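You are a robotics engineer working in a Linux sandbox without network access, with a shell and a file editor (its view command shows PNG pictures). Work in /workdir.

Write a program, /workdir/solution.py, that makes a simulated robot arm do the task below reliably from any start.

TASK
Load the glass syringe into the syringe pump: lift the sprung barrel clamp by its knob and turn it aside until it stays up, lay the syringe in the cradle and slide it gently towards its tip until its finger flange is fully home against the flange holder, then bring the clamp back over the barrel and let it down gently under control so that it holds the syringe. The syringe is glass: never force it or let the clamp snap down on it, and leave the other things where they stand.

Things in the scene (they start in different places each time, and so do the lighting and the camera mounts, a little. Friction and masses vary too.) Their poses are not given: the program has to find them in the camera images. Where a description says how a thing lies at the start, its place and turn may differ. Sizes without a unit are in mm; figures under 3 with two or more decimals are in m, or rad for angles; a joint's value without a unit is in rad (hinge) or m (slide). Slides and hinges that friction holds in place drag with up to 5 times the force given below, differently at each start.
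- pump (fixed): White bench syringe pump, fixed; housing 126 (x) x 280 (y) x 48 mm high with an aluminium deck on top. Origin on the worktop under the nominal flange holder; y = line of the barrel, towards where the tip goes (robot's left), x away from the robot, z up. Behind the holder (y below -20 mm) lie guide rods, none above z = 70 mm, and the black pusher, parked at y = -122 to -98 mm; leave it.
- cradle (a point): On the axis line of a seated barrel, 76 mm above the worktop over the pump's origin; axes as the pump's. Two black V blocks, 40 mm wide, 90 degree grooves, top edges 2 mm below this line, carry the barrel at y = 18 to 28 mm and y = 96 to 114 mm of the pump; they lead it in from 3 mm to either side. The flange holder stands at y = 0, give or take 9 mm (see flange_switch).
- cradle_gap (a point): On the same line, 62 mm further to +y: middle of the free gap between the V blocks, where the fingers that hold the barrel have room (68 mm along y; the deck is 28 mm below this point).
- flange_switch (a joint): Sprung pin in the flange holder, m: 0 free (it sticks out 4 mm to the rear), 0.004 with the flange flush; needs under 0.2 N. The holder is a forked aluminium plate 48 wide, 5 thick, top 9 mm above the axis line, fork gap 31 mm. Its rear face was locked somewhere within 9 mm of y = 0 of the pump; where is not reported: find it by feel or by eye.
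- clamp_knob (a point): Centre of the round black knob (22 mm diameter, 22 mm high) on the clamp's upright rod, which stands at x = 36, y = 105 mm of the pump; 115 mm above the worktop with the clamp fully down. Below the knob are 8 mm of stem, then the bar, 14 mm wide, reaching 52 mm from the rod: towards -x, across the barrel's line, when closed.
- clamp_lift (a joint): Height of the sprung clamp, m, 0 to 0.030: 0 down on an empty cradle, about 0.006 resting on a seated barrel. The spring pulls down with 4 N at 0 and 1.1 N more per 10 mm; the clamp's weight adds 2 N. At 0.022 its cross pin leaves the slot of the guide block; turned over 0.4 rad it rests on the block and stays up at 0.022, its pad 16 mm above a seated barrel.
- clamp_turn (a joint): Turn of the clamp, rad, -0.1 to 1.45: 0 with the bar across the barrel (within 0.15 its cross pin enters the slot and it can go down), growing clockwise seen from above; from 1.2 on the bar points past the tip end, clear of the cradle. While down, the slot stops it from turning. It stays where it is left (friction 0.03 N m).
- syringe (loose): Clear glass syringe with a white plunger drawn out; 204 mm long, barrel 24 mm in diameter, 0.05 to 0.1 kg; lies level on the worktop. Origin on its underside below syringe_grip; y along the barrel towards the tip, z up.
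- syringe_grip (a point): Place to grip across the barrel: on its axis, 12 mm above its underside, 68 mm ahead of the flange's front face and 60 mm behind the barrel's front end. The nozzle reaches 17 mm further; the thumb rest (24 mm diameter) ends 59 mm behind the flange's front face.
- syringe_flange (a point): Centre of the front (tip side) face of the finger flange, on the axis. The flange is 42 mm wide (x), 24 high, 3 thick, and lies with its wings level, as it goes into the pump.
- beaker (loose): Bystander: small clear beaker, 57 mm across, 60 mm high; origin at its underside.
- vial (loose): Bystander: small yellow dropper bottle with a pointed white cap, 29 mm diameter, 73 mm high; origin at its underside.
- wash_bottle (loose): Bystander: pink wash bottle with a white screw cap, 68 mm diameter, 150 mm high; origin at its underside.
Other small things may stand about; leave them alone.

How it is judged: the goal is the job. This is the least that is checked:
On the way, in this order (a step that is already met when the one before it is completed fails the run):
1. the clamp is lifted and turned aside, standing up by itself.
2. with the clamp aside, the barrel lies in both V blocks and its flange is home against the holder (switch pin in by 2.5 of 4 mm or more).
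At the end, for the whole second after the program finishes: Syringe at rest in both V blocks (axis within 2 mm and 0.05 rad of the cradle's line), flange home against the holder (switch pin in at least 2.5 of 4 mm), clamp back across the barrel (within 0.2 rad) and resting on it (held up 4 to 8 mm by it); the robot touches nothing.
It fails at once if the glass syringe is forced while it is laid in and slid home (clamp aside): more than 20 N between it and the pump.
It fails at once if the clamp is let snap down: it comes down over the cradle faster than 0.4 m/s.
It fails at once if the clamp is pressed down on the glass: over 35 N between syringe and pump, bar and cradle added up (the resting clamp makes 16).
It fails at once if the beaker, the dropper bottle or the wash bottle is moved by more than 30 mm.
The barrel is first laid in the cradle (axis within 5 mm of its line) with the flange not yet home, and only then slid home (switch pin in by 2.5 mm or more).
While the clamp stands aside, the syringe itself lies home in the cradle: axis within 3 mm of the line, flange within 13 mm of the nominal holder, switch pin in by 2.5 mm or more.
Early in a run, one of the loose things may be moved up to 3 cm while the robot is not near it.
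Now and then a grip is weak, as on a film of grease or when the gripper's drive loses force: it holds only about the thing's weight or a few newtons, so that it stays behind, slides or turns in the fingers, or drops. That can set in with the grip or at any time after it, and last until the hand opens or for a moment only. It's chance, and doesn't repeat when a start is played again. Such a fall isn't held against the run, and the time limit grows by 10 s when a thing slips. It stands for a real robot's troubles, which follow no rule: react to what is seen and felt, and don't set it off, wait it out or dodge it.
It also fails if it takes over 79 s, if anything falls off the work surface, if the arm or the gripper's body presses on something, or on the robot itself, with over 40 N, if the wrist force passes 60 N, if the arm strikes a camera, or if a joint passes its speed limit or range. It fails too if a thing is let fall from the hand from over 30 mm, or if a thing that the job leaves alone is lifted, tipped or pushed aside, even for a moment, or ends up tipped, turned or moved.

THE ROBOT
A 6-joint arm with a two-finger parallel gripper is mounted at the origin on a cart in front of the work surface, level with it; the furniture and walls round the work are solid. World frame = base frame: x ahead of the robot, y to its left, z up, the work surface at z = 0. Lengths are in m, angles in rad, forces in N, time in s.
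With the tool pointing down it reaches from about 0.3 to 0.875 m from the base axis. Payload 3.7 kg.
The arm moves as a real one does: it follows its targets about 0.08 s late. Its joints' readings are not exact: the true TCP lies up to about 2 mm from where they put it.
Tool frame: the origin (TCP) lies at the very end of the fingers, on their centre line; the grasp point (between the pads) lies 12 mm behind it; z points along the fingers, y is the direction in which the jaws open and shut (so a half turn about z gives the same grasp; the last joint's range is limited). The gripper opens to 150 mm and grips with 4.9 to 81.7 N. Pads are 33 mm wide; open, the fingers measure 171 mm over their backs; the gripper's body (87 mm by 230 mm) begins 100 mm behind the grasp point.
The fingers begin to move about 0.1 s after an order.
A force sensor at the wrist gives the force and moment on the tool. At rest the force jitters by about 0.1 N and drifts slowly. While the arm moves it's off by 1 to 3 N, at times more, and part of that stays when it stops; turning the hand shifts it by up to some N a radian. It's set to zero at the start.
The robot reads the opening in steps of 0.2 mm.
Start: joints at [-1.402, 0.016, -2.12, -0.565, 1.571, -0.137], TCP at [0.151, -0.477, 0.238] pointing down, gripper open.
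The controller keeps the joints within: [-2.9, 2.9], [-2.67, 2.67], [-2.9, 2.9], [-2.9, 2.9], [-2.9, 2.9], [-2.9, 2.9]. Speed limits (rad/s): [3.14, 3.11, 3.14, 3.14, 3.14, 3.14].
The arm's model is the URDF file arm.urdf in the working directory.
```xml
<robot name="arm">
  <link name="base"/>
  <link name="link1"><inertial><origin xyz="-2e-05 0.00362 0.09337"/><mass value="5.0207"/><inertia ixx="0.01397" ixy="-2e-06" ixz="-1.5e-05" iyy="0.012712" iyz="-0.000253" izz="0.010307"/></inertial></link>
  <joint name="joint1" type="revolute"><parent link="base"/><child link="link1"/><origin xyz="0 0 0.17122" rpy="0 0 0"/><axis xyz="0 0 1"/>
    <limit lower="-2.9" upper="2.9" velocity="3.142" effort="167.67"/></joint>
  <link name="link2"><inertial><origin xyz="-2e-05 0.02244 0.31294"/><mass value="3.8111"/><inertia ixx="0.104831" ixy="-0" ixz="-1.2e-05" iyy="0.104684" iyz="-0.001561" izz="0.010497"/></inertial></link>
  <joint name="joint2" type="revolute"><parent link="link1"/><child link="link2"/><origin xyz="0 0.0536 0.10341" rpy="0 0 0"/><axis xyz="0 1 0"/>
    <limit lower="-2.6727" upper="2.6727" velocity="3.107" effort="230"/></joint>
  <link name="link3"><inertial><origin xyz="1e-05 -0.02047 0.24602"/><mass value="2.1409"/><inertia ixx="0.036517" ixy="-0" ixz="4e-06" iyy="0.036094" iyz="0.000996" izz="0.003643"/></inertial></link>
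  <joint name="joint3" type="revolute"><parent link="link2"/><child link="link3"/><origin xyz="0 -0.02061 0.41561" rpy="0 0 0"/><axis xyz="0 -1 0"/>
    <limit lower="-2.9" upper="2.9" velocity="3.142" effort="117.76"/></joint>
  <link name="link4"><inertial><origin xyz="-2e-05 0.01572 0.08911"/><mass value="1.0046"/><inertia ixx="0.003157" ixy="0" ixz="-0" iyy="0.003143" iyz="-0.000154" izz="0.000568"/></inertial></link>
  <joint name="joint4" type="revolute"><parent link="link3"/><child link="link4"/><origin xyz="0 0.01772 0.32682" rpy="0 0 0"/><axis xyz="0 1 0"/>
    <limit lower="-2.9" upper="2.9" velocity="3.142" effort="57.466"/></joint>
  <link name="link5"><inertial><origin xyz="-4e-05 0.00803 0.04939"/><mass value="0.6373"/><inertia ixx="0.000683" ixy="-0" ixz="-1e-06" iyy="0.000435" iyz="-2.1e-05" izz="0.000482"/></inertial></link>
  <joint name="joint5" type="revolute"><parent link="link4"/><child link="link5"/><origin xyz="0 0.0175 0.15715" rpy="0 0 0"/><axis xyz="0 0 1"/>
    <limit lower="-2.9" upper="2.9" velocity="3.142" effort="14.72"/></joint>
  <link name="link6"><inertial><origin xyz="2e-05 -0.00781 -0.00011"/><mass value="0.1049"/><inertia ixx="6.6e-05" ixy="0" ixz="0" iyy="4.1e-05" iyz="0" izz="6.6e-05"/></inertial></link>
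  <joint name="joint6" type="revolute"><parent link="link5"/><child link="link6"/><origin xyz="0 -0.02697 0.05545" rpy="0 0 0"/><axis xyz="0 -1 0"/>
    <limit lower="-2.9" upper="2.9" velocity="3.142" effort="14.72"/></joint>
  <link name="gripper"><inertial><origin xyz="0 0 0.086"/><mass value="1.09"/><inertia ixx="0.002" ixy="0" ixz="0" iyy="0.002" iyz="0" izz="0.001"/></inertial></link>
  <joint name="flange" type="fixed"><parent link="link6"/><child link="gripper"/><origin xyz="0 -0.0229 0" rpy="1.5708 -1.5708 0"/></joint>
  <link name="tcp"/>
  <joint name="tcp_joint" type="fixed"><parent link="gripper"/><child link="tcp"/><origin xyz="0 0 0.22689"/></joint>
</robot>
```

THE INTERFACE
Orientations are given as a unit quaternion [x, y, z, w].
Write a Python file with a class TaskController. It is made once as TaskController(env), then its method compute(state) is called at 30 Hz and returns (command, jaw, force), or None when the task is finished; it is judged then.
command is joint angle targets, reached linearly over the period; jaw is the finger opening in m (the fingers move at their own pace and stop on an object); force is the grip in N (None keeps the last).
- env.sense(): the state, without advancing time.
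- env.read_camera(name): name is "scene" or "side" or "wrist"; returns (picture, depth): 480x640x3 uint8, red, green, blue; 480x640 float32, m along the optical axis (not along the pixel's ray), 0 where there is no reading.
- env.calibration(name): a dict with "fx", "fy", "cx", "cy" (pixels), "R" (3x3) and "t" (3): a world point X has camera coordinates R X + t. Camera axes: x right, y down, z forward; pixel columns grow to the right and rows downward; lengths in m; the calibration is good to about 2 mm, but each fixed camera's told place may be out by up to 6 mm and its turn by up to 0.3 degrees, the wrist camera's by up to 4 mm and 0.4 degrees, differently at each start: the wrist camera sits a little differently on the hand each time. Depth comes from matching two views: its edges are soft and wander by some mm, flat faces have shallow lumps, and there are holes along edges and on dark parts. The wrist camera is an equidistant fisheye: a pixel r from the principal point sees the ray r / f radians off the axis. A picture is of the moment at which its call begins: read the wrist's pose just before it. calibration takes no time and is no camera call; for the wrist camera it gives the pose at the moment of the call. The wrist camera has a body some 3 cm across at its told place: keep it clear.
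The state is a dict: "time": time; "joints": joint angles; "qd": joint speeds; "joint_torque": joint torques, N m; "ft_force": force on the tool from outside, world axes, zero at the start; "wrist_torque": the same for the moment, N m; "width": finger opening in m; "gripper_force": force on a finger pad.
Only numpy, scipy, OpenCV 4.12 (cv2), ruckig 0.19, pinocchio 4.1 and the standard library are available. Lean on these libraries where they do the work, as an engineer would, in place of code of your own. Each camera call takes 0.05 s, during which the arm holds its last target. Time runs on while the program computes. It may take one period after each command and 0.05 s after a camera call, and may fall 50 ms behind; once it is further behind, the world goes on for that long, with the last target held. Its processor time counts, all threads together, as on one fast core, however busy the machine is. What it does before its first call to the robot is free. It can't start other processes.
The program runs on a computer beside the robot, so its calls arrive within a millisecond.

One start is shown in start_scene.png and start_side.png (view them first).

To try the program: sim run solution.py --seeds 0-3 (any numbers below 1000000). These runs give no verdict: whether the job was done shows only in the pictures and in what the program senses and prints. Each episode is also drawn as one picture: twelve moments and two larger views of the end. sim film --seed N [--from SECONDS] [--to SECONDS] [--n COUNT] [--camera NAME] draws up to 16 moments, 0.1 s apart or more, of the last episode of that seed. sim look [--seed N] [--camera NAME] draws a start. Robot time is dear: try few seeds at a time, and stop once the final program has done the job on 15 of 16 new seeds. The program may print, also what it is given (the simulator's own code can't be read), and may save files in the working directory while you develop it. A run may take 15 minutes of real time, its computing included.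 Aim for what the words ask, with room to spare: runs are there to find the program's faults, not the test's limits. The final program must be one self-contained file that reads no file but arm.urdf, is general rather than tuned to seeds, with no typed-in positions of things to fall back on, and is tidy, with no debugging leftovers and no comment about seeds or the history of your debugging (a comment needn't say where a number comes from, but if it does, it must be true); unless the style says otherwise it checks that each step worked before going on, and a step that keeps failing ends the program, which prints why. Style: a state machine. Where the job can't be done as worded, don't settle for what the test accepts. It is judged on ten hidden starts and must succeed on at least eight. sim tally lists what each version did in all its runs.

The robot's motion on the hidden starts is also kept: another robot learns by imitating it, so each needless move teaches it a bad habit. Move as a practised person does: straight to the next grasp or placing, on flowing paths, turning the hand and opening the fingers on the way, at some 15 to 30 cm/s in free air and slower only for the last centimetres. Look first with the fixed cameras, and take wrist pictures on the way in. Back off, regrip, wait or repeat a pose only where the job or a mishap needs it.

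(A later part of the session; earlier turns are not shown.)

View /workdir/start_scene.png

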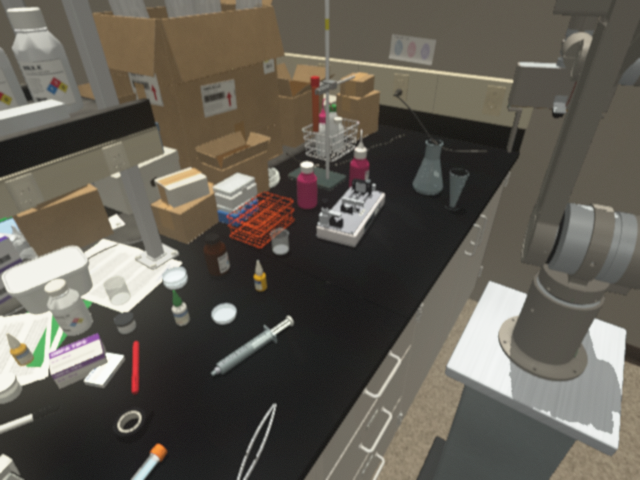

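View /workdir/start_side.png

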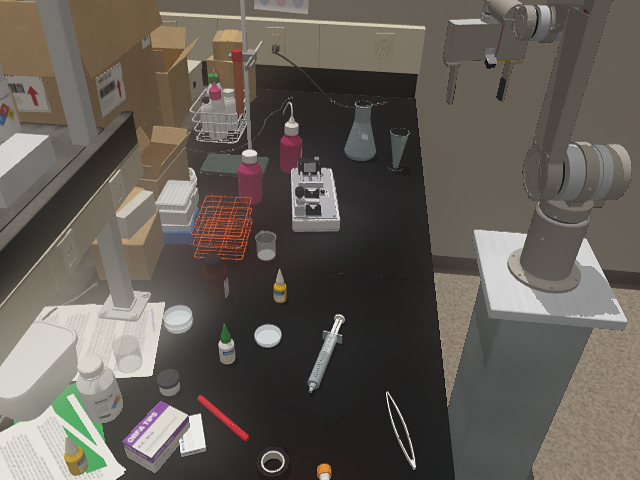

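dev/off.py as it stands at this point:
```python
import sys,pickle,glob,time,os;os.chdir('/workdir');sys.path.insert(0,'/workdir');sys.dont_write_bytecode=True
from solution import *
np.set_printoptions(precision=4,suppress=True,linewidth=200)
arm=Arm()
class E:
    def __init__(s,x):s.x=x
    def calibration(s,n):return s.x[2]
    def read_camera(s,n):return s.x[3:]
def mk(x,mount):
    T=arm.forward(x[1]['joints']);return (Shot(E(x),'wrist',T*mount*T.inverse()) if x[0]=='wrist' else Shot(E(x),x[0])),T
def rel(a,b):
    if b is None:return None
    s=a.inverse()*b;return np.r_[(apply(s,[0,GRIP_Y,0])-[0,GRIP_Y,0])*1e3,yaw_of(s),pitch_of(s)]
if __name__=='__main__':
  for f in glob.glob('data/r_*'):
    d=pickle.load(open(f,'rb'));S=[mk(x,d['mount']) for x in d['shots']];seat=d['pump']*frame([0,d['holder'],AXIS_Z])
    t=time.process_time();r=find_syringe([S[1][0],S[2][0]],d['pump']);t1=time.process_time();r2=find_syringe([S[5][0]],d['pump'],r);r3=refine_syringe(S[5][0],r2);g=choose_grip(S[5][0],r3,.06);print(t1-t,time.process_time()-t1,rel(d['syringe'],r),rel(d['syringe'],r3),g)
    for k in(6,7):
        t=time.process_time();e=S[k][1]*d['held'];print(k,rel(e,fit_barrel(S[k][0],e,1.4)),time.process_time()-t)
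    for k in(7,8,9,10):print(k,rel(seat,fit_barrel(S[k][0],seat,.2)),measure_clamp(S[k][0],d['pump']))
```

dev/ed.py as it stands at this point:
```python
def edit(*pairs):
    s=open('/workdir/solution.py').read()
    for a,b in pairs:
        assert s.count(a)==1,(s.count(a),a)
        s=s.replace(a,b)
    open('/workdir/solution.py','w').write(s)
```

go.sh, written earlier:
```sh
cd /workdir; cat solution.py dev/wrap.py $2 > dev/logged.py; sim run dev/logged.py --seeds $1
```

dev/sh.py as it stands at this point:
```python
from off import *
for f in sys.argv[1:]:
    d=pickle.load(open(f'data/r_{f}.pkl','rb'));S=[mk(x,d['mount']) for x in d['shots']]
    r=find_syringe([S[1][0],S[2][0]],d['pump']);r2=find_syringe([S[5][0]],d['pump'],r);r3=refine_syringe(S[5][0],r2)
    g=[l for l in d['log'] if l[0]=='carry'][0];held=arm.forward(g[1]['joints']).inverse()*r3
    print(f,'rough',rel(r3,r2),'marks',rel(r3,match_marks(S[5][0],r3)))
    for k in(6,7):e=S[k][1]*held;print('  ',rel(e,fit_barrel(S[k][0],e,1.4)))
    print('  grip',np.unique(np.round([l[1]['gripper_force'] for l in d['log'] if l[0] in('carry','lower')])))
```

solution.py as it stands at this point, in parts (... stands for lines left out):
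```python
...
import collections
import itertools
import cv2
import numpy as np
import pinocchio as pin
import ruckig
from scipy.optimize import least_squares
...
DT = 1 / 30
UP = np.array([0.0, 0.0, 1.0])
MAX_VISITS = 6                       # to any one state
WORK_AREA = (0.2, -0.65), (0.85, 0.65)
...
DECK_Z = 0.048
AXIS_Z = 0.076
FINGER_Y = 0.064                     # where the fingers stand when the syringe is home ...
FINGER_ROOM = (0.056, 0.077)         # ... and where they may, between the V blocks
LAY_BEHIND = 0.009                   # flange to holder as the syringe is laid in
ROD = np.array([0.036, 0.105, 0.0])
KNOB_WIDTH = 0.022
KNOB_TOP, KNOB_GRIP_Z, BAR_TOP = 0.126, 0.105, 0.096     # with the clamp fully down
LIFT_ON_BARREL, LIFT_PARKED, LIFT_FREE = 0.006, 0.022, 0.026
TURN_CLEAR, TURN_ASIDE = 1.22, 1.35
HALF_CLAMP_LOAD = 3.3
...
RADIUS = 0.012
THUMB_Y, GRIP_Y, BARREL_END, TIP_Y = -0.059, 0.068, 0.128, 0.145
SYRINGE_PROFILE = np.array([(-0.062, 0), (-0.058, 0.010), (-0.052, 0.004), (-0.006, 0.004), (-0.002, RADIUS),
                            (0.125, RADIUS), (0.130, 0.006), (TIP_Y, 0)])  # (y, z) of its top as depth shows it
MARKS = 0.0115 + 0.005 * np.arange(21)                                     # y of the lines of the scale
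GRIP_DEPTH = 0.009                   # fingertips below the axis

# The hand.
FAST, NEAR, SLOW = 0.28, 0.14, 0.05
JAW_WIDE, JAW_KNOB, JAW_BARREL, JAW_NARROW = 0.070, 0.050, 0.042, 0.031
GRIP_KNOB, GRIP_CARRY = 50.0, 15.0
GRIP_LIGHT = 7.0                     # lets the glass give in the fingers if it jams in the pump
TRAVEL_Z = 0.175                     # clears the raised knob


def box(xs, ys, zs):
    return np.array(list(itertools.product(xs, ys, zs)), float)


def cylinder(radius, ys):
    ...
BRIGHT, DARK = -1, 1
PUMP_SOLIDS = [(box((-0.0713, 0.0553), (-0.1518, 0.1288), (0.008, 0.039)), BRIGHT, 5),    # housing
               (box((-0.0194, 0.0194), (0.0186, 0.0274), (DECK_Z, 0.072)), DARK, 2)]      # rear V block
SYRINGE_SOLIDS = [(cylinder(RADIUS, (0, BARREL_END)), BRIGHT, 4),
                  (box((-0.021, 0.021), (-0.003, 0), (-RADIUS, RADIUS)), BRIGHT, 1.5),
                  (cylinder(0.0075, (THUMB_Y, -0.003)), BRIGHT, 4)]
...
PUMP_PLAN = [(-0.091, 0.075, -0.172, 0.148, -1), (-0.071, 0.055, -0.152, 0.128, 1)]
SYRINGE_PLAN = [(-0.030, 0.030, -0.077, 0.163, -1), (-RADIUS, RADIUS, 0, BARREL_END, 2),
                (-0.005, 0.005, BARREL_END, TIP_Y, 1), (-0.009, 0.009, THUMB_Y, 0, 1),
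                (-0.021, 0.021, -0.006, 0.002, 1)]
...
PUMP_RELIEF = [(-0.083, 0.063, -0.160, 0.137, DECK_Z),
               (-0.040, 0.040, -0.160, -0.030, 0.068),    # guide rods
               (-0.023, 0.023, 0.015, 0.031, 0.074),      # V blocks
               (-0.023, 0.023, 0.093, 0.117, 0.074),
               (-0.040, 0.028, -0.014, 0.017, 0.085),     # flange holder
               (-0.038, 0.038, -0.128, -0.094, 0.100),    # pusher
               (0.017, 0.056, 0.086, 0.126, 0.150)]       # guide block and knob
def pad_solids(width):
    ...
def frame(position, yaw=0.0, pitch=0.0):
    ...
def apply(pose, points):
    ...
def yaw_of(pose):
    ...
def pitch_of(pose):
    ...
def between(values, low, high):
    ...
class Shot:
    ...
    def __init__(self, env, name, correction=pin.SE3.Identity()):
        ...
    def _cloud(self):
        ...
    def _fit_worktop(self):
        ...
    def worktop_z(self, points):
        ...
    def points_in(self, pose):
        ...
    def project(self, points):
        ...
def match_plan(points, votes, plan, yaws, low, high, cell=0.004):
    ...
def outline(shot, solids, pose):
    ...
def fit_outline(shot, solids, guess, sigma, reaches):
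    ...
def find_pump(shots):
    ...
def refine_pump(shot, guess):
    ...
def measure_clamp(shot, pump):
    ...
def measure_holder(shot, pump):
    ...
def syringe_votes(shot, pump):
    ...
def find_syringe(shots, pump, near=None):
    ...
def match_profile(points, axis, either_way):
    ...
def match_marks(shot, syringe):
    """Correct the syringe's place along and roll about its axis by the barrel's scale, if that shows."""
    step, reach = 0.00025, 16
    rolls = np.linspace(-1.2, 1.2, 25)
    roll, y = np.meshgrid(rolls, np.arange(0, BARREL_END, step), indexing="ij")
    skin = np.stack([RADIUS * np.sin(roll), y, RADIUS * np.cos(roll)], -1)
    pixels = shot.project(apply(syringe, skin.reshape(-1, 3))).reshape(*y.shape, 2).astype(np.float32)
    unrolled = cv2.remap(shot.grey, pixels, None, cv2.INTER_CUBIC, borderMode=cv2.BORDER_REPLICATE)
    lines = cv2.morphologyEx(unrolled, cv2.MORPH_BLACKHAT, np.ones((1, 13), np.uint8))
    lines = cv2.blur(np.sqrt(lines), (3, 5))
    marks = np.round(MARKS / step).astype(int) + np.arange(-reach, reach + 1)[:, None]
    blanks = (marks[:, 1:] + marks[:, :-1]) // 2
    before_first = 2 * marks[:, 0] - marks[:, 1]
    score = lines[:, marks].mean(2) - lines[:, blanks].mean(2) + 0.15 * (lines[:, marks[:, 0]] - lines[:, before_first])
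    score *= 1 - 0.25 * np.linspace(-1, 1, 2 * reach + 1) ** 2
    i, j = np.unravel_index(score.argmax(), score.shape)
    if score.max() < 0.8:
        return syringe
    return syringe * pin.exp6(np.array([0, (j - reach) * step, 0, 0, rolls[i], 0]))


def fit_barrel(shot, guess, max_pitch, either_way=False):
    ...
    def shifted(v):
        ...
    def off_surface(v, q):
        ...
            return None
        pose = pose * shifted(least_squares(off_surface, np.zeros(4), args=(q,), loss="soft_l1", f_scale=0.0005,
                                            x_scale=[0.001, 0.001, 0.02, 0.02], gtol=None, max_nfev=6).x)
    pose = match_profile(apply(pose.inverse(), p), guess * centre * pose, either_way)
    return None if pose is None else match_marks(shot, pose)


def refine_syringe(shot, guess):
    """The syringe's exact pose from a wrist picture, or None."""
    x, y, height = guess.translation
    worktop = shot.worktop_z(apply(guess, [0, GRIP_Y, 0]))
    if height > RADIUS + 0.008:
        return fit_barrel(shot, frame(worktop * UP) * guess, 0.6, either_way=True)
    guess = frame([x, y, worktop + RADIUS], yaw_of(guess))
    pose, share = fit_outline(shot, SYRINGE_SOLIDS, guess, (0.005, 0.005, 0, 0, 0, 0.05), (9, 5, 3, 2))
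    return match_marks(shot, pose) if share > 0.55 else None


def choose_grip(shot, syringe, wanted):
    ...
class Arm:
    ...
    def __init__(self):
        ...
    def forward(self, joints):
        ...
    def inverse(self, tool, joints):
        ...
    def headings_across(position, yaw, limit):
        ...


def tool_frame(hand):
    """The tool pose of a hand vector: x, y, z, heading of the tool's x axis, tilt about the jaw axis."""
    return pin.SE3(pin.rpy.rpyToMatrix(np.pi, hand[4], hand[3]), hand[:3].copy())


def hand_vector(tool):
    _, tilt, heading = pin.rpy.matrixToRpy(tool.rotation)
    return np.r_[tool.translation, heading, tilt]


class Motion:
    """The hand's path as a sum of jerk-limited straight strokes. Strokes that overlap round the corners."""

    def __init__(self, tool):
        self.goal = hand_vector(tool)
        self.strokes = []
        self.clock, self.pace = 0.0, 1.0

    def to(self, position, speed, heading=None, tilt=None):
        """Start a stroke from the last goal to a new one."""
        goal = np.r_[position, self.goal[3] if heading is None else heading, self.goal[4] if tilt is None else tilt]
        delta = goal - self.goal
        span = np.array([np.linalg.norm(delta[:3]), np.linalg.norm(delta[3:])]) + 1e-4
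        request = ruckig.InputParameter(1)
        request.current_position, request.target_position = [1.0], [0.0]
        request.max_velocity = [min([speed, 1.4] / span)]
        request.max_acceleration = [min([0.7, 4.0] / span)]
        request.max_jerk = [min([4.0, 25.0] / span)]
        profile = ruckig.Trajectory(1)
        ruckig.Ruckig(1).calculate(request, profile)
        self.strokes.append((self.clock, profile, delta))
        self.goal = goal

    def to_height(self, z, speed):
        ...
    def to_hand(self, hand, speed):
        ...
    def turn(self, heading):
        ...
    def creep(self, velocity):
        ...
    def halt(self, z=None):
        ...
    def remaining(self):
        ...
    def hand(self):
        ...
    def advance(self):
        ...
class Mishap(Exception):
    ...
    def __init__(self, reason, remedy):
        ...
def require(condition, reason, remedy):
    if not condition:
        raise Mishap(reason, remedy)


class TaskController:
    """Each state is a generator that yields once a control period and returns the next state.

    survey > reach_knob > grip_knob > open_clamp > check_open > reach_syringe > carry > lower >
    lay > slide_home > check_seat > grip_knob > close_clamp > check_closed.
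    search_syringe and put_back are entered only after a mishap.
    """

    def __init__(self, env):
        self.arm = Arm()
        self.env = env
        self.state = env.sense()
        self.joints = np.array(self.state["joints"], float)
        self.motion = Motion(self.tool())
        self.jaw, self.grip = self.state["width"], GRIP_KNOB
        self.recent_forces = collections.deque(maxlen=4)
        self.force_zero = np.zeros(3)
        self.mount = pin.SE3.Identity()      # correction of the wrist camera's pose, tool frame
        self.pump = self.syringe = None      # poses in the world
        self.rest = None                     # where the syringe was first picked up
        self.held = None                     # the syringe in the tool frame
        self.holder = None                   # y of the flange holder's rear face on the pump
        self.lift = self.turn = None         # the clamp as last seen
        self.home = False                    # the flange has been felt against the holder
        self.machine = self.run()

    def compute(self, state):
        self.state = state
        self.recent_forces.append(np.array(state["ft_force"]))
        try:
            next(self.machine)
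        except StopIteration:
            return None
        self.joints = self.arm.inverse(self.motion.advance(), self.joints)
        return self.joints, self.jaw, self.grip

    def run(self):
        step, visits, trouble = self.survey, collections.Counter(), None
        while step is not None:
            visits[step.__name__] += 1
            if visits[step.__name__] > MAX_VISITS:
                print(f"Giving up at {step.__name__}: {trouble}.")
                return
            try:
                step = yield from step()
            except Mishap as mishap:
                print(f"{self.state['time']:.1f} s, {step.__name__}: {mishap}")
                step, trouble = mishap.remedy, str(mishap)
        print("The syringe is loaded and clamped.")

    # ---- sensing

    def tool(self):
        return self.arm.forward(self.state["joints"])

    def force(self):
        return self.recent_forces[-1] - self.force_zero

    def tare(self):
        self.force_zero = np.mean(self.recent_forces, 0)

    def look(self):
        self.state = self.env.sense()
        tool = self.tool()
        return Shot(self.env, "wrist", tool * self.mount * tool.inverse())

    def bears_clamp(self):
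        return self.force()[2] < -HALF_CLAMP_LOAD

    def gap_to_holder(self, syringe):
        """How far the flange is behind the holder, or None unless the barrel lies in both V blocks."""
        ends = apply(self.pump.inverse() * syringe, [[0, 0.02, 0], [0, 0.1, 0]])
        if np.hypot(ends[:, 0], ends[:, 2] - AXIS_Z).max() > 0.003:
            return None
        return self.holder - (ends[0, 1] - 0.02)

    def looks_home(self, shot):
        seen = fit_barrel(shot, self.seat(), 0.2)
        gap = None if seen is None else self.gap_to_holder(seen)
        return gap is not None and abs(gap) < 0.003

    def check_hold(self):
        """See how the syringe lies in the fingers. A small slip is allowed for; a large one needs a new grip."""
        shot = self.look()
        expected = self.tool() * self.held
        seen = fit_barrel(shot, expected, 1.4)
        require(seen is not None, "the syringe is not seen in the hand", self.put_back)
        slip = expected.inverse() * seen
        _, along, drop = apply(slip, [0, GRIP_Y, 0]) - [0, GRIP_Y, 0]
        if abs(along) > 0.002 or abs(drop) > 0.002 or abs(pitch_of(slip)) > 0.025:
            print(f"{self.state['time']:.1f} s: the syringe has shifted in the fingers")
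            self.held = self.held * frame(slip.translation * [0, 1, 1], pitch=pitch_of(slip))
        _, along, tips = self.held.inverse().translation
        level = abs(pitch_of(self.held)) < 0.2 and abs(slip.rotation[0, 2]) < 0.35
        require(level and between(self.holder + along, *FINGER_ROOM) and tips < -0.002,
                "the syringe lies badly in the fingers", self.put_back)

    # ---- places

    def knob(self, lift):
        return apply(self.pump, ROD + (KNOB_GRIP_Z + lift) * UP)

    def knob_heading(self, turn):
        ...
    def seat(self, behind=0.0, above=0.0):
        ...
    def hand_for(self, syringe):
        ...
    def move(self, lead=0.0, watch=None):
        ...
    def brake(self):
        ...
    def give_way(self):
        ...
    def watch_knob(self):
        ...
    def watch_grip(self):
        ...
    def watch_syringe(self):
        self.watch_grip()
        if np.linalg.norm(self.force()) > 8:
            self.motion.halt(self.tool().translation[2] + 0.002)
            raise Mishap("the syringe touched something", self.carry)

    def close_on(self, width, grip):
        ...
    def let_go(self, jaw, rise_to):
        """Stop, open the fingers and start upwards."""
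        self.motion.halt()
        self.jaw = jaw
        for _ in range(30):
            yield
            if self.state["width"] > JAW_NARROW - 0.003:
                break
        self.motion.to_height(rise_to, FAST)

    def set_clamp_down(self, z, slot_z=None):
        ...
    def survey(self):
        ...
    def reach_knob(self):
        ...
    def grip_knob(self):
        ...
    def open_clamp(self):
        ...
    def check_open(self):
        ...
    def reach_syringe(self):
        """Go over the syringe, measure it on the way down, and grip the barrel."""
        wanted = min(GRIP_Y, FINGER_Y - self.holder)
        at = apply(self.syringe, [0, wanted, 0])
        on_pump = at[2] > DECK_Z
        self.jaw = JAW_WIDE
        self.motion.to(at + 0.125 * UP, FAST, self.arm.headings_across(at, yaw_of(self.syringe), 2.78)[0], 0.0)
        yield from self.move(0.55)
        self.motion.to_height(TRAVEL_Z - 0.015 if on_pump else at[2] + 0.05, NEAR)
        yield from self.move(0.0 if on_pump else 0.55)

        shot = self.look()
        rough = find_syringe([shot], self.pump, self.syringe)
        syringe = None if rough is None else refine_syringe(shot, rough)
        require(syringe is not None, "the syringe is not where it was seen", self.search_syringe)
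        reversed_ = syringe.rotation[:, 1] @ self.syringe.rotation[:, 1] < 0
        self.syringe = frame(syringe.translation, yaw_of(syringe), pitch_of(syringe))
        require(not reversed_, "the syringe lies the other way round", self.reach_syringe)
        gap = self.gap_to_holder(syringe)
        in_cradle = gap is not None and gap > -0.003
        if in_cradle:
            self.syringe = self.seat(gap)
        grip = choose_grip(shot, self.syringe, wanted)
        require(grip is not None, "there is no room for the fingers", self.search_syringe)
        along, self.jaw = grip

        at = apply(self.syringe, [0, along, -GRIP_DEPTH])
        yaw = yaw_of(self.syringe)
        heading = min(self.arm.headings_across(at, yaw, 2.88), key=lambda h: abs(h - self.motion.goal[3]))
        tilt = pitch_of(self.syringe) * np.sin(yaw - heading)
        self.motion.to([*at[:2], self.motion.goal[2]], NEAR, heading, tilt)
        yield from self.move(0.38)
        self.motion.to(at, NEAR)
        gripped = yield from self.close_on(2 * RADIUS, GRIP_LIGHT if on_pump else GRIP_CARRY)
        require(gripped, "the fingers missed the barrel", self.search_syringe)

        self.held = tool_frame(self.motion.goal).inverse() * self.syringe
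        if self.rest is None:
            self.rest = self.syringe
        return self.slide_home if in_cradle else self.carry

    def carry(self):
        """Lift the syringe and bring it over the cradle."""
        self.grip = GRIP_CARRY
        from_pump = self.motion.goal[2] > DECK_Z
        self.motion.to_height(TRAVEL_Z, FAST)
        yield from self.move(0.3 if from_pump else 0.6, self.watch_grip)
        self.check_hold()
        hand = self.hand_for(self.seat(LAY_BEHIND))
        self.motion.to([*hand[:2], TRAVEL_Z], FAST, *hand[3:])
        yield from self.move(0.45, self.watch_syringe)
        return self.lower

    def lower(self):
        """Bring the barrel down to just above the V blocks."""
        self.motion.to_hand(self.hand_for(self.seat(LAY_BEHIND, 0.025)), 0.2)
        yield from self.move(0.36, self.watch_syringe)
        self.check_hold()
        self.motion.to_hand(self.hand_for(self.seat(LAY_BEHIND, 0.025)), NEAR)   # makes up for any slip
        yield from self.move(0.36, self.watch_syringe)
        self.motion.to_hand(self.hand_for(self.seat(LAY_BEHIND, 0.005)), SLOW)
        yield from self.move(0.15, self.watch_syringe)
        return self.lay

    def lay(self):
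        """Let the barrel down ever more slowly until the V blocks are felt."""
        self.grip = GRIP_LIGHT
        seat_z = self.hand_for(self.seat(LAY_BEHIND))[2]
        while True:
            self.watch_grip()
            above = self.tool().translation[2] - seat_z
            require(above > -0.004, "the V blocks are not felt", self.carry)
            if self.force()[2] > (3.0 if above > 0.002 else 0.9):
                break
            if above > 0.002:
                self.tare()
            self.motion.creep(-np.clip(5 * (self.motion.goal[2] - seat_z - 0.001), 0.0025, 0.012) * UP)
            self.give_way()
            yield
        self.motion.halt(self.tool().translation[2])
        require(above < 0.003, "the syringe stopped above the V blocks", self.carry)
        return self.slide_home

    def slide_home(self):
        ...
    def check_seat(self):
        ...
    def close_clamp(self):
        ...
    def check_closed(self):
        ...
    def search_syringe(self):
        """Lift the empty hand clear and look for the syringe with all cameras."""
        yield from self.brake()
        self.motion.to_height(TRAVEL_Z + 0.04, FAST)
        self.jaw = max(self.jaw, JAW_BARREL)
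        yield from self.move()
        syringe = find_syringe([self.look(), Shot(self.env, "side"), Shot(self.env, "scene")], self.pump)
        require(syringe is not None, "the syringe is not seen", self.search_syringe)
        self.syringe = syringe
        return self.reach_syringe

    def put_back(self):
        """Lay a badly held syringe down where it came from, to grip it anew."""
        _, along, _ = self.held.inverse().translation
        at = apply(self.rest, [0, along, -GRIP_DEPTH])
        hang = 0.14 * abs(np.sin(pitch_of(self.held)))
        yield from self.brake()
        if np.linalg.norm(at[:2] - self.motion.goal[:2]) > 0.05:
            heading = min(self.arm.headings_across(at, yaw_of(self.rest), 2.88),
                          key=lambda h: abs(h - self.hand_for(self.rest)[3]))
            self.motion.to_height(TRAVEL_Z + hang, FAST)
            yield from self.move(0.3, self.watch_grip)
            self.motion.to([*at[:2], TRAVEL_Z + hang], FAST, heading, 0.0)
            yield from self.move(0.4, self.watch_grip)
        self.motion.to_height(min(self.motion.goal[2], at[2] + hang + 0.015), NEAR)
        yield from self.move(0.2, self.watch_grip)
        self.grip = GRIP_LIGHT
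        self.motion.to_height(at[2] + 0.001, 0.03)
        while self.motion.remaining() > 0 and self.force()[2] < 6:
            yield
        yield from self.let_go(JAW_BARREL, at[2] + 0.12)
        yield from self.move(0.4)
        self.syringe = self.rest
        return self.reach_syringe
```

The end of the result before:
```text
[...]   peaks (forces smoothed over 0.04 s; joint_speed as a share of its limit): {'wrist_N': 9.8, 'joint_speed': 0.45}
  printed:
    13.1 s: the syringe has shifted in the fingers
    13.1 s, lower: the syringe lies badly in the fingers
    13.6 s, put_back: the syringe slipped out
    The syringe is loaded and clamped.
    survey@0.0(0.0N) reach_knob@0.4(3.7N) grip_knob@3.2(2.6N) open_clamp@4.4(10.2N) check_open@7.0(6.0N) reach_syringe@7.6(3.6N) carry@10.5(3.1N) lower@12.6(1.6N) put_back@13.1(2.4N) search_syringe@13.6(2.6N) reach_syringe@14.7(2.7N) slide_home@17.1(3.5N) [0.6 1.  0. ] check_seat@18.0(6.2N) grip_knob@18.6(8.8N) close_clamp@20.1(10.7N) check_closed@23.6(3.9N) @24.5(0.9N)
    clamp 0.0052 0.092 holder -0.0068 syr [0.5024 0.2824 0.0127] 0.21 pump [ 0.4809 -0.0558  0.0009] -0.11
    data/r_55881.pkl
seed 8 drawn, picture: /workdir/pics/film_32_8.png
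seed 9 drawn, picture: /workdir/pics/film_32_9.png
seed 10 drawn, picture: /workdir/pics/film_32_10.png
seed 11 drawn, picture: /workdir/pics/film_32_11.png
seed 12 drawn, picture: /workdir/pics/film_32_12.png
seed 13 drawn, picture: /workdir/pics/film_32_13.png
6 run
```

```bash
cd /workdir/dev; python show.py 53403 13.9 14.6; cp ../a.png ../c.png; python show.py 56034; cat > t8.py <<'E'
from off import *
d=pickle.load(open('data/r_56034.pkl','rb'))
for x in d['shots']:
    if x[0]=='wrist' and abs(x[1]['width']-.024)<.001:
        s,T=mk(x,d['mount']);e=T*d['held'];r=fit_barrel(s,e,1.4);print(x[1]['time'],rel(e,r),(e.inverse()*r).rotation[0,2],(r.inverse()*T).translation)
E
python t8.py
```

View /workdir/a.png

```text
lay 13.93 [ 479.14 -171.15   70.16] [ 479.44 -171.42   72.88] [ 0.    0.11 -0.26] 0.0299 0.0
lay 13.97 [ 479.14 -171.15   69.76] [ 479.29 -171.34   71.78] [-0.59 -0.06 -0.38] 0.0299 0.0
lay 14.00 [ 479.14 -171.15   69.43] [ 479.17 -171.28   70.95] [-0.08  0.39 -0.63] 0.028 0.0
lay 14.03 [ 479.22 -171.17   69.15] [ 479.23 -171.25   70.44] [ 4.93 -2.24 -1.45] 0.024 4.8
carry 14.07 [ 479.22 -171.17   70.33] [ 479.51 -171.41   70.31] [-2.55  1.37  4.43] 0.0239 7.0
carry 14.10 [ 479.22 -171.17   70.51] [ 479.56 -171.44   70.19] [-8.88  4.42 16.31] 0.0237 15.0
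carry 14.13 [ 479.22 -171.17   70.98] [ 479.55 -171.44   70.22] [-6.49  3.35 11.37] 0.0237 15.0
carry 14.17 [ 479.22 -171.17   71.89] [ 479.5  -171.41   70.32] [-1.52  0.74  2.59] 0.0237 15.0
carry 14.20 [ 479.22 -171.17   73.39] [ 479.39 -171.35   70.44] [ 1.46 -0.53  0.16] 0.0237 15.0
carry 14.23 [ 479.22 -171.17   75.63] [ 479.18 -171.24   70.66] [ 1.86 -0.54 -0.46] 0.0237 15.0
carry 14.27 [ 479.22 -171.17   78.64] [ 478.81 -171.06   71.08] [ 0.67  0.17 -1.01] 0.0237 15.0
carry 14.30 [ 479.22 -171.17   82.43] [ 478.28 -170.79   71.9 ] [-0.2   0.79 -1.11] 0.0237 15.0
carry 14.33 [ 479.22 -171.17   86.99] [ 477.8  -170.54   73.43] [-0.07  0.52 -1.48] 0.0237 15.0
carry 14.37 [ 479.22 -171.17   92.32] [ 477.53 -170.4    75.92] [-1.15  0.65 -1.79] 0.0237 15.0
carry 14.40 [ 479.22 -171.17   98.33] [ 477.44 -170.35   79.36] [-1.43  0.61 -1.92] 0.0237 15.0
carry 14.43 [ 479.22 -171.17  104.85] [ 477.44 -170.35   83.66] [-0.26  0.28 -2.32] 0.0237 15.0
carry 14.47 [ 479.22 -171.17  111.75] [ 477.49 -170.37   88.77] [ 0.16 -1.21 -2.57] 0.0237 15.0
carry 14.50 [ 479.22 -171.17  118.87] [ 477.57 -170.42   94.62] [-0.11 -0.05 -2.67] 0.0237 15.0
carry 14.53 [ 479.22 -171.17  126.07] [ 477.7  -170.49  101.13] [-1.27  0.33 -1.06] 0.0237 15.0
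carry 14.57 [ 479.22 -171.17  133.2 ] [ 477.9  -170.58  108.15] [-0.04  0.74 -1.3 ] 0.0237 15.0
13.725 [-0.0937  2.6075 -4.528   0.0021  0.0686] -8.713942009456587e-06 [ 0.0001  0.0571 -0.0092]
19.0333 [-0.0704 -2.     -0.6597 -0.0003 -0.0018] -5.464662642018676e-07 [ 0.0001  0.0624 -0.0138]
20.75 [-0.0307 -3.7501 -0.7167  0.0003 -0.0029] 0.9320388774602574 [ 0.0128  0.0642 -0.005 ]
28.7 [-0.142  -0.     -0.3257  0.0003 -0.0014] -1.2797738795050466e-06 [ 0.0001  0.0604 -0.0142]
30.85 [-0.1215 -2.25   -0.356  -0.0018 -0.001 ] 0.9320381674531281 [ 0.0132  0.0627 -0.005 ]
38.7167 [-0.1141  0.0011  0.029   0.     -0.0006] 1.2861019307398207e-05 [ 0.0001  0.0604 -0.0145]
40.8667 [-0.2099 -2.     -0.0041  0.0038 -0.0006] 0.9320312412620627 [ 0.0136  0.0624 -0.0051]
48.7 [-0.0527  0.0107  0.4108  0.0001 -0.0018] 1.545456070534525e-05 [ 0.0001  0.0604 -0.0149]
50.85 [-0.1488 -1.7387  0.4451  0.0021 -0.0013] 0.9320602938761506 [ 0.014   0.0622 -0.0053]
58.7167 [-0.1304 -0.     -0.0008  0.0029  0.0001] 2.1458881391614448e-07 [ 0.0001  0.0604 -0.0145]
60.8667 [-0.2057 -2.     -0.1127 -0.0007 -0.0012] 0.9320391698532045 [ 0.0135  0.0624 -0.005 ]
```

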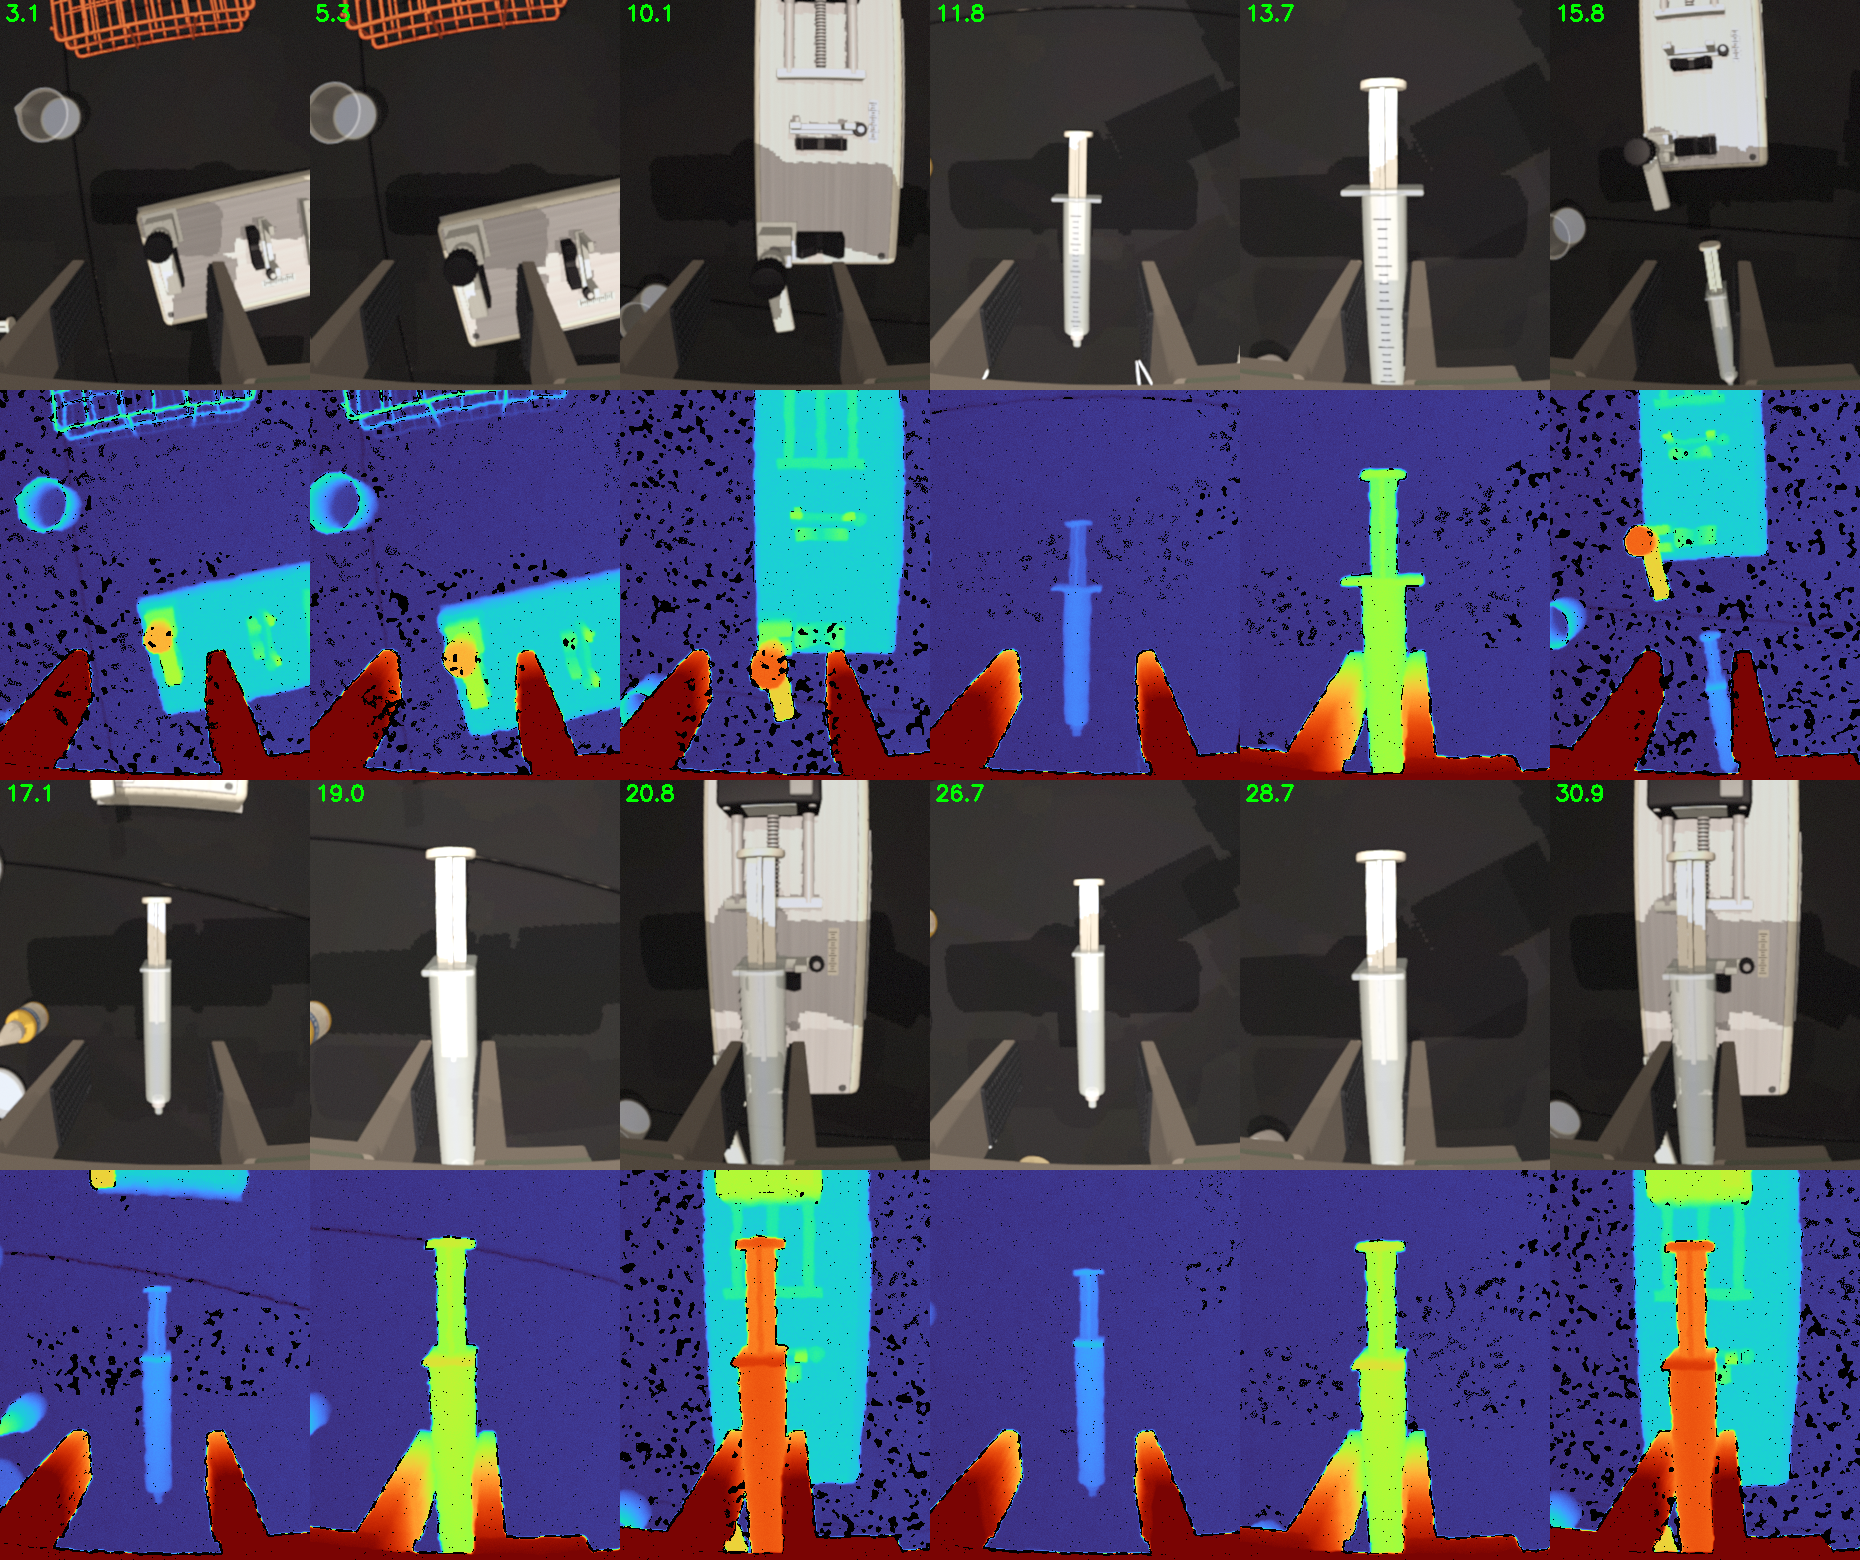

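```bash
cd /workdir/dev; python - <<'E'
from ed import edit
s=open('../solution.py').read()
pb=s[s.index("    def put_back(self):"):]
ch=s[s.index("    def check_hold(self):"):s.index("    # ---- places")]
edit((pb,'''    def clear_snag(self):
        """Grip anew if the syringe has slipped into the cradle; else lift it out for another try."""
        self.motion.halt(self.tool().translation[2] + 0.001)
        yield
        seen = fit_barrel(self.look(), self.seat(LAY_BEHIND), 0.2)
        return self.carry if seen is None or self.gap_to_holder(seen) is None else self.check_seat

    def put_back(self):
        """Lay a badly held syringe down where it came from, to grip it anew.

        If its flange stands on edge, the hand leans towards the robot so that it settles flat.
        """
        _, along, tips = self.held.inverse().translation
        at = apply(self.rest, [0, along, 0.009 if self.on_edge else max(tips, -GRIP_DEPTH) + 0.002])
        heading = min(self.arm.headings_across(at, yaw_of(self.rest), 2.78),
                      key=lambda h: abs(h - self.hand_for(self.rest)[3]))
        lean = ROLL_OVER * np.sign(-np.sin(heading)) if self.on_edge else 0.0
        hang = 0.14 * abs(np.sin(pitch_of(self.held)))
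        yield from self.brake()
        if np.linalg.norm(at[:2] - self.motion.goal[:2]) > 0.05:
            self.motion.to_height(TRAVEL_Z + hang, FAST)
            yield from self.move(0.3, self.watch_grip)
        self.motion.to([*at[:2], self.motion.goal[2]], FAST, heading, 0.0)
        yield from self.move(0.4, self.watch_grip)
        self.motion.to([*at[:2], min(self.motion.goal[2], at[2] + hang + 0.015)], NEAR, lean=lean)
        yield from self.move(0.25, self.watch_grip)
        self.grip = GRIP_LIGHT
        self.motion.to(at, 0.025)
        while self.motion.remaining() > 0 and self.force()[2] < 4:
            yield
        self.motion.halt(self.tool().translation[2])
        yield from self.let_go(JAW_BARREL, at[2] + 0.04)
        yield from self.move(0.3)
        self.syringe = self.rest
        return self.reach_syringe
'''),
(ch,'''    def check_hold(self, min_depth):
        """See how the syringe lies in the fingers. A small slip is allowed for; a large one needs a new grip."""
        shot = self.look()
        expected = self.tool() * self.held
        seen = fit_barrel(shot, expected, 1.4)
        self.on_edge = seen is not None and flange_on_edge(shot, seen)
        require(seen is not None, "the syringe is not seen in the hand", self.put_back)
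        slip = expected.inverse() * seen
        _, along, drop = apply(slip, [0, GRIP_Y, 0]) - [0, GRIP_Y, 0]
        if abs(drop) > 0.002 or abs(pitch_of(slip)) > 0.025:
            print(f"{self.state['time']:.1f} s: the syringe has shifted in the fingers")
            self.held = self.held * frame(slip.translation * [0, 1, 1], pitch=pitch_of(slip))
        elif abs(along) > 0.001:
            self.held = self.held * frame([0, along, 0])
        _, along, tips = self.held.inverse().translation
        require(not self.on_edge, "the flange stands on edge", self.put_back)
        require(abs(pitch_of(self.held)) < 0.2 and between(self.holder + along, *FINGER_ROOM) and -tips > min_depth,
                "the syringe lies badly in the fingers", self.put_back)

'''),
("0.6, self.watch_grip)\n        self.check_hold()","0.6, self.watch_grip)\n        self.grip = GRIP_CARRY\n        self.check_hold(min_depth=0.006)"),
("        self.grip = GRIP_CARRY\n        from_pump","        from_pump"),
("        self.check_hold()\n","        self.check_hold(min_depth=-0.003)   # this near the cradle a shallow hold will do\n"),
('''        self.motion.to_hand(self.hand_for(self.seat(LAY_BEHIND, 0.005)), SLOW)
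        yield from self.move(0.15,''','''        self.grip = GRIP_LIGHT
        self.motion.to_hand(self.hand_for(self.seat(LAY_BEHIND, 0.007)), SLOW)
        yield from self.move(0.15,'''),
('''felt."""
        self.grip = GRIP_LIGHT
''','''felt."""
'''),
('"the syringe stopped above the V blocks", self.carry','"the syringe stopped above the V blocks", self.clear_snag'),
('"the V blocks are not felt", self.carry','"the V blocks are not felt", self.clear_snag'),
('''        if np.linalg.norm(self.force()) > 8:
            self.motion.halt(self.tool().translation[2] + 0.002)
            raise Mishap("the syringe touched something", self.carry)
''','''        require(np.linalg.norm(self.force()) < 9, "the syringe touched something", self.clear_snag)
'''),
("search_syringe and put_back are","search_syringe, clear_snag and put_back are"),
("        self.holder = None  ","        self.on_edge = False                 # its flange's wings are not level\n        self.holder = None  "),
('''    """Correct the syringe's place along and roll about its axis by''','''    """Correct the syringe's place along its axis by'''),
('''    rolls = np.linspace(-1.2, 1.2, 25)
    roll, y = np.meshgrid(rolls,''','''    roll, y = np.meshgrid(np.linspace(-0.4, 0.4, 9),'''),
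('''    i, j = np.unravel_index(score.argmax(), score.shape)
    if score.max() < 0.8:
        return syringe
    return syringe * pin.exp6(np.array([0, (j - reach) * step, 0, 0, rolls[i], 0]))
''','''    return syringe * frame([0, (score.max(0).argmax() - reach) * step, 0]) if score.max() > 0.8 else syringe
'''),
("def refine_syringe(",'''def flange_on_edge(shot, syringe):
    """Whether a wing of the flange sticks up above the barrel, as it may after a fall."""
    x, y, z = shot.points_in(syringe).T
    return np.sum((abs(x) < 0.018) & between(y, -0.008, 0.005) & between(z, RADIUS + 0.0045, 0.03)) >= 5


def refine_syringe('''),
("gap > -0.003\n","gap > -0.003 and not flange_on_edge(shot, syringe)\n"),
("self.syringe = frame(syringe.translation, yaw_of(syringe), pitch_of(syringe))","self.syringe = syringe"),
('''tool's x axis, tilt about the jaw axis."""
    return pin.SE3(pin.rpy.rpyToMatrix(np.pi, hand[4]''','''tool's x axis, tilt about its y, lean about its x."""
    return pin.SE3(pin.rpy.rpyToMatrix(np.pi + hand[5], hand[4]'''),
('''def hand_vector(tool):
''','''def hand_vector(tool):
    """The hand vector of a tool pose, without lean."""
'''),
("heading, tilt]\n\n\nclass Motion","heading, tilt, 0.0]\n\n\nclass Motion"),
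("heading=None, tilt=None):","heading=None, tilt=None, lean=None):"),
("goal = np.r_[position, self.goal[3] if heading is None else heading, self.goal[4] if tilt is None else tilt]","goal = np.r_[position, [old if new is None else new for old, new in zip(self.goal[3:], (heading, tilt, lean))]]"),
("        self.motion.to(at + 0.125 * UP, FAST, self.arm.headings_across(at, yaw_of(self.syringe), 2.78)[0], 0.0)","        heading = self.arm.headings_across(at, yaw_of(self.syringe), 2.78)[0]\n        self.motion.to(at + 0.125 * UP, FAST, heading, tilt=0.0, lean=0.0)"),
("open the fingers and start upwards.","open the fingers and start to withdraw along them."),
("        self.motion.to_height(rise_to, FAST)\n","        position, along = self.motion.goal[:3], tool_frame(self.motion.goal).rotation[:, 2]\n        self.motion.to(position + along * (rise_to - position[2]) / along[2], FAST)\n"),
("TRAVEL_Z = 0.175 ","ROLL_OVER = 0.75                     # lean that takes a flange standing on edge past its tipping point\nTRAVEL_Z = 0.175 "))
E
cat > t8.py <<'E'
from off import *
for f in('56034','53403','55881'):
  d=pickle.load(open(f'data/r_{f}.pkl','rb'))
  for x in d['shots']:
    if x[0]=='wrist':
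        s,T=mk(x,d['mount']);e=T*d['held'] if abs(x[1]['width']-.024)<.001 else d['pump']*frame([0,d['holder'],AXIS_Z]);r=fit_barrel(s,e,1.4)
        if r is not None:
            X,y,z=s.points_in(r).T;m=(abs(X)<.018)&between(y,-.008,.005)&(z<.03);print(f,'%.1f'%x[1]['time'],flange_on_edge(s,r),np.sort(z[m])[-5:-4])
E
python t8.py; cd ..;  bash dev/go.sh 8,10 dev/inj.py
```

```text
56034 13.7 False [0.0131]
56034 19.0 True [0.0217]
56034 20.8 True [0.0219]
56034 28.7 True [0.0219]
56034 30.9 True [0.0217]
56034 38.7 True [0.0223]
56034 40.9 True [0.0219]
56034 48.7 True [0.0218]
56034 50.9 True [0.0221]
56034 58.7 True [0.022]
56034 60.9 True [0.0219]
53403 11.1 False [0.0131]
53403 13.3 False [0.0134]
53403 14.8 True [0.0205]
53403 21.5 False [0.0135]
53403 23.6 False [0.0133]
53403 27.2 False [0.0132]
53403 29.9 False [0.013]
53403 35.5 False [0.0122]
55881 7.6 False [-0.1842]
55881 11.1 False [0.0131]
55881 14.7 False [0.0126]
55881 15.8 False [0.0133]
55881 18.6 False [0.0147]
55881 24.5 False [0.0131]
seed 8: ran (31.95 s, 0.42 s of it while the program computed)
  peaks (forces smoothed over 0.04 s; joint_speed as a share of its limit): {'wrist_N': 9.65, 'joint_speed': 0.44}
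  printed:
    4.6 s, open_clamp: the knob slipped
    5.3 s, check_open: the clamp is not aside
    14.8 s, carry: the syringe slipped out
    The syringe is loaded and clamped.
    survey@0.0(0.0N) reach_knob@0.4(3.8N) grip_knob@3.1(2.6N) open_clamp@4.3(1.6N) check_open@4.6(1.7N) grip_knob@5.3(4.5N) open_clamp@6.7(10.4N) check_open@9.4(4.1N) reach_syringe@10.1(3.7N) carry@13.1(4.1N) search_syringe@14.8(2.3N) reach_syringe@15.7(4.2N) carry@18.5(4.3N) lower@20.4(4.0N) lay@21.5(1.5N) [ 0.2 -9.   0.1] slide_home@22.8(2.9N) [0.3 0.  0. ] check_seat@24.0(5.8N) grip_knob@24.6(8.4N) close_clamp@26.1(9.9N) check_closed@29.7(4.4N) @30.6(0.7N)
    clamp 0.0057 -0.012 holder 0.0079 syr [0.4415 0.2552 0.0108] -0.02 pump [ 0.5301 -0.1194 -0.0009] 0.13
    data/r_56034.pkl
seed 10: stopped at 22.95 s: joint 4 passed its speed limit (22.95 s, 0.23 s of it while the program computed)
  peaks (forces smoothed over 0.04 s; joint_speed as a share of its limit): {'wrist_N': 11.0, 'joint_speed': 1.11}
  printed:
    14.0 s, lay: the syringe stopped above the V blocks
    14.7 s, check_seat: the syringe is not home
    17.7 s: the syringe has shifted in the fingers
    17.7 s, carry: the flange stands on edge
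seed 8 drawn, picture: /workdir/pics/film_34_8.png
seed 10 drawn, picture: /workdir/pics/film_34_10.png
2 run
```

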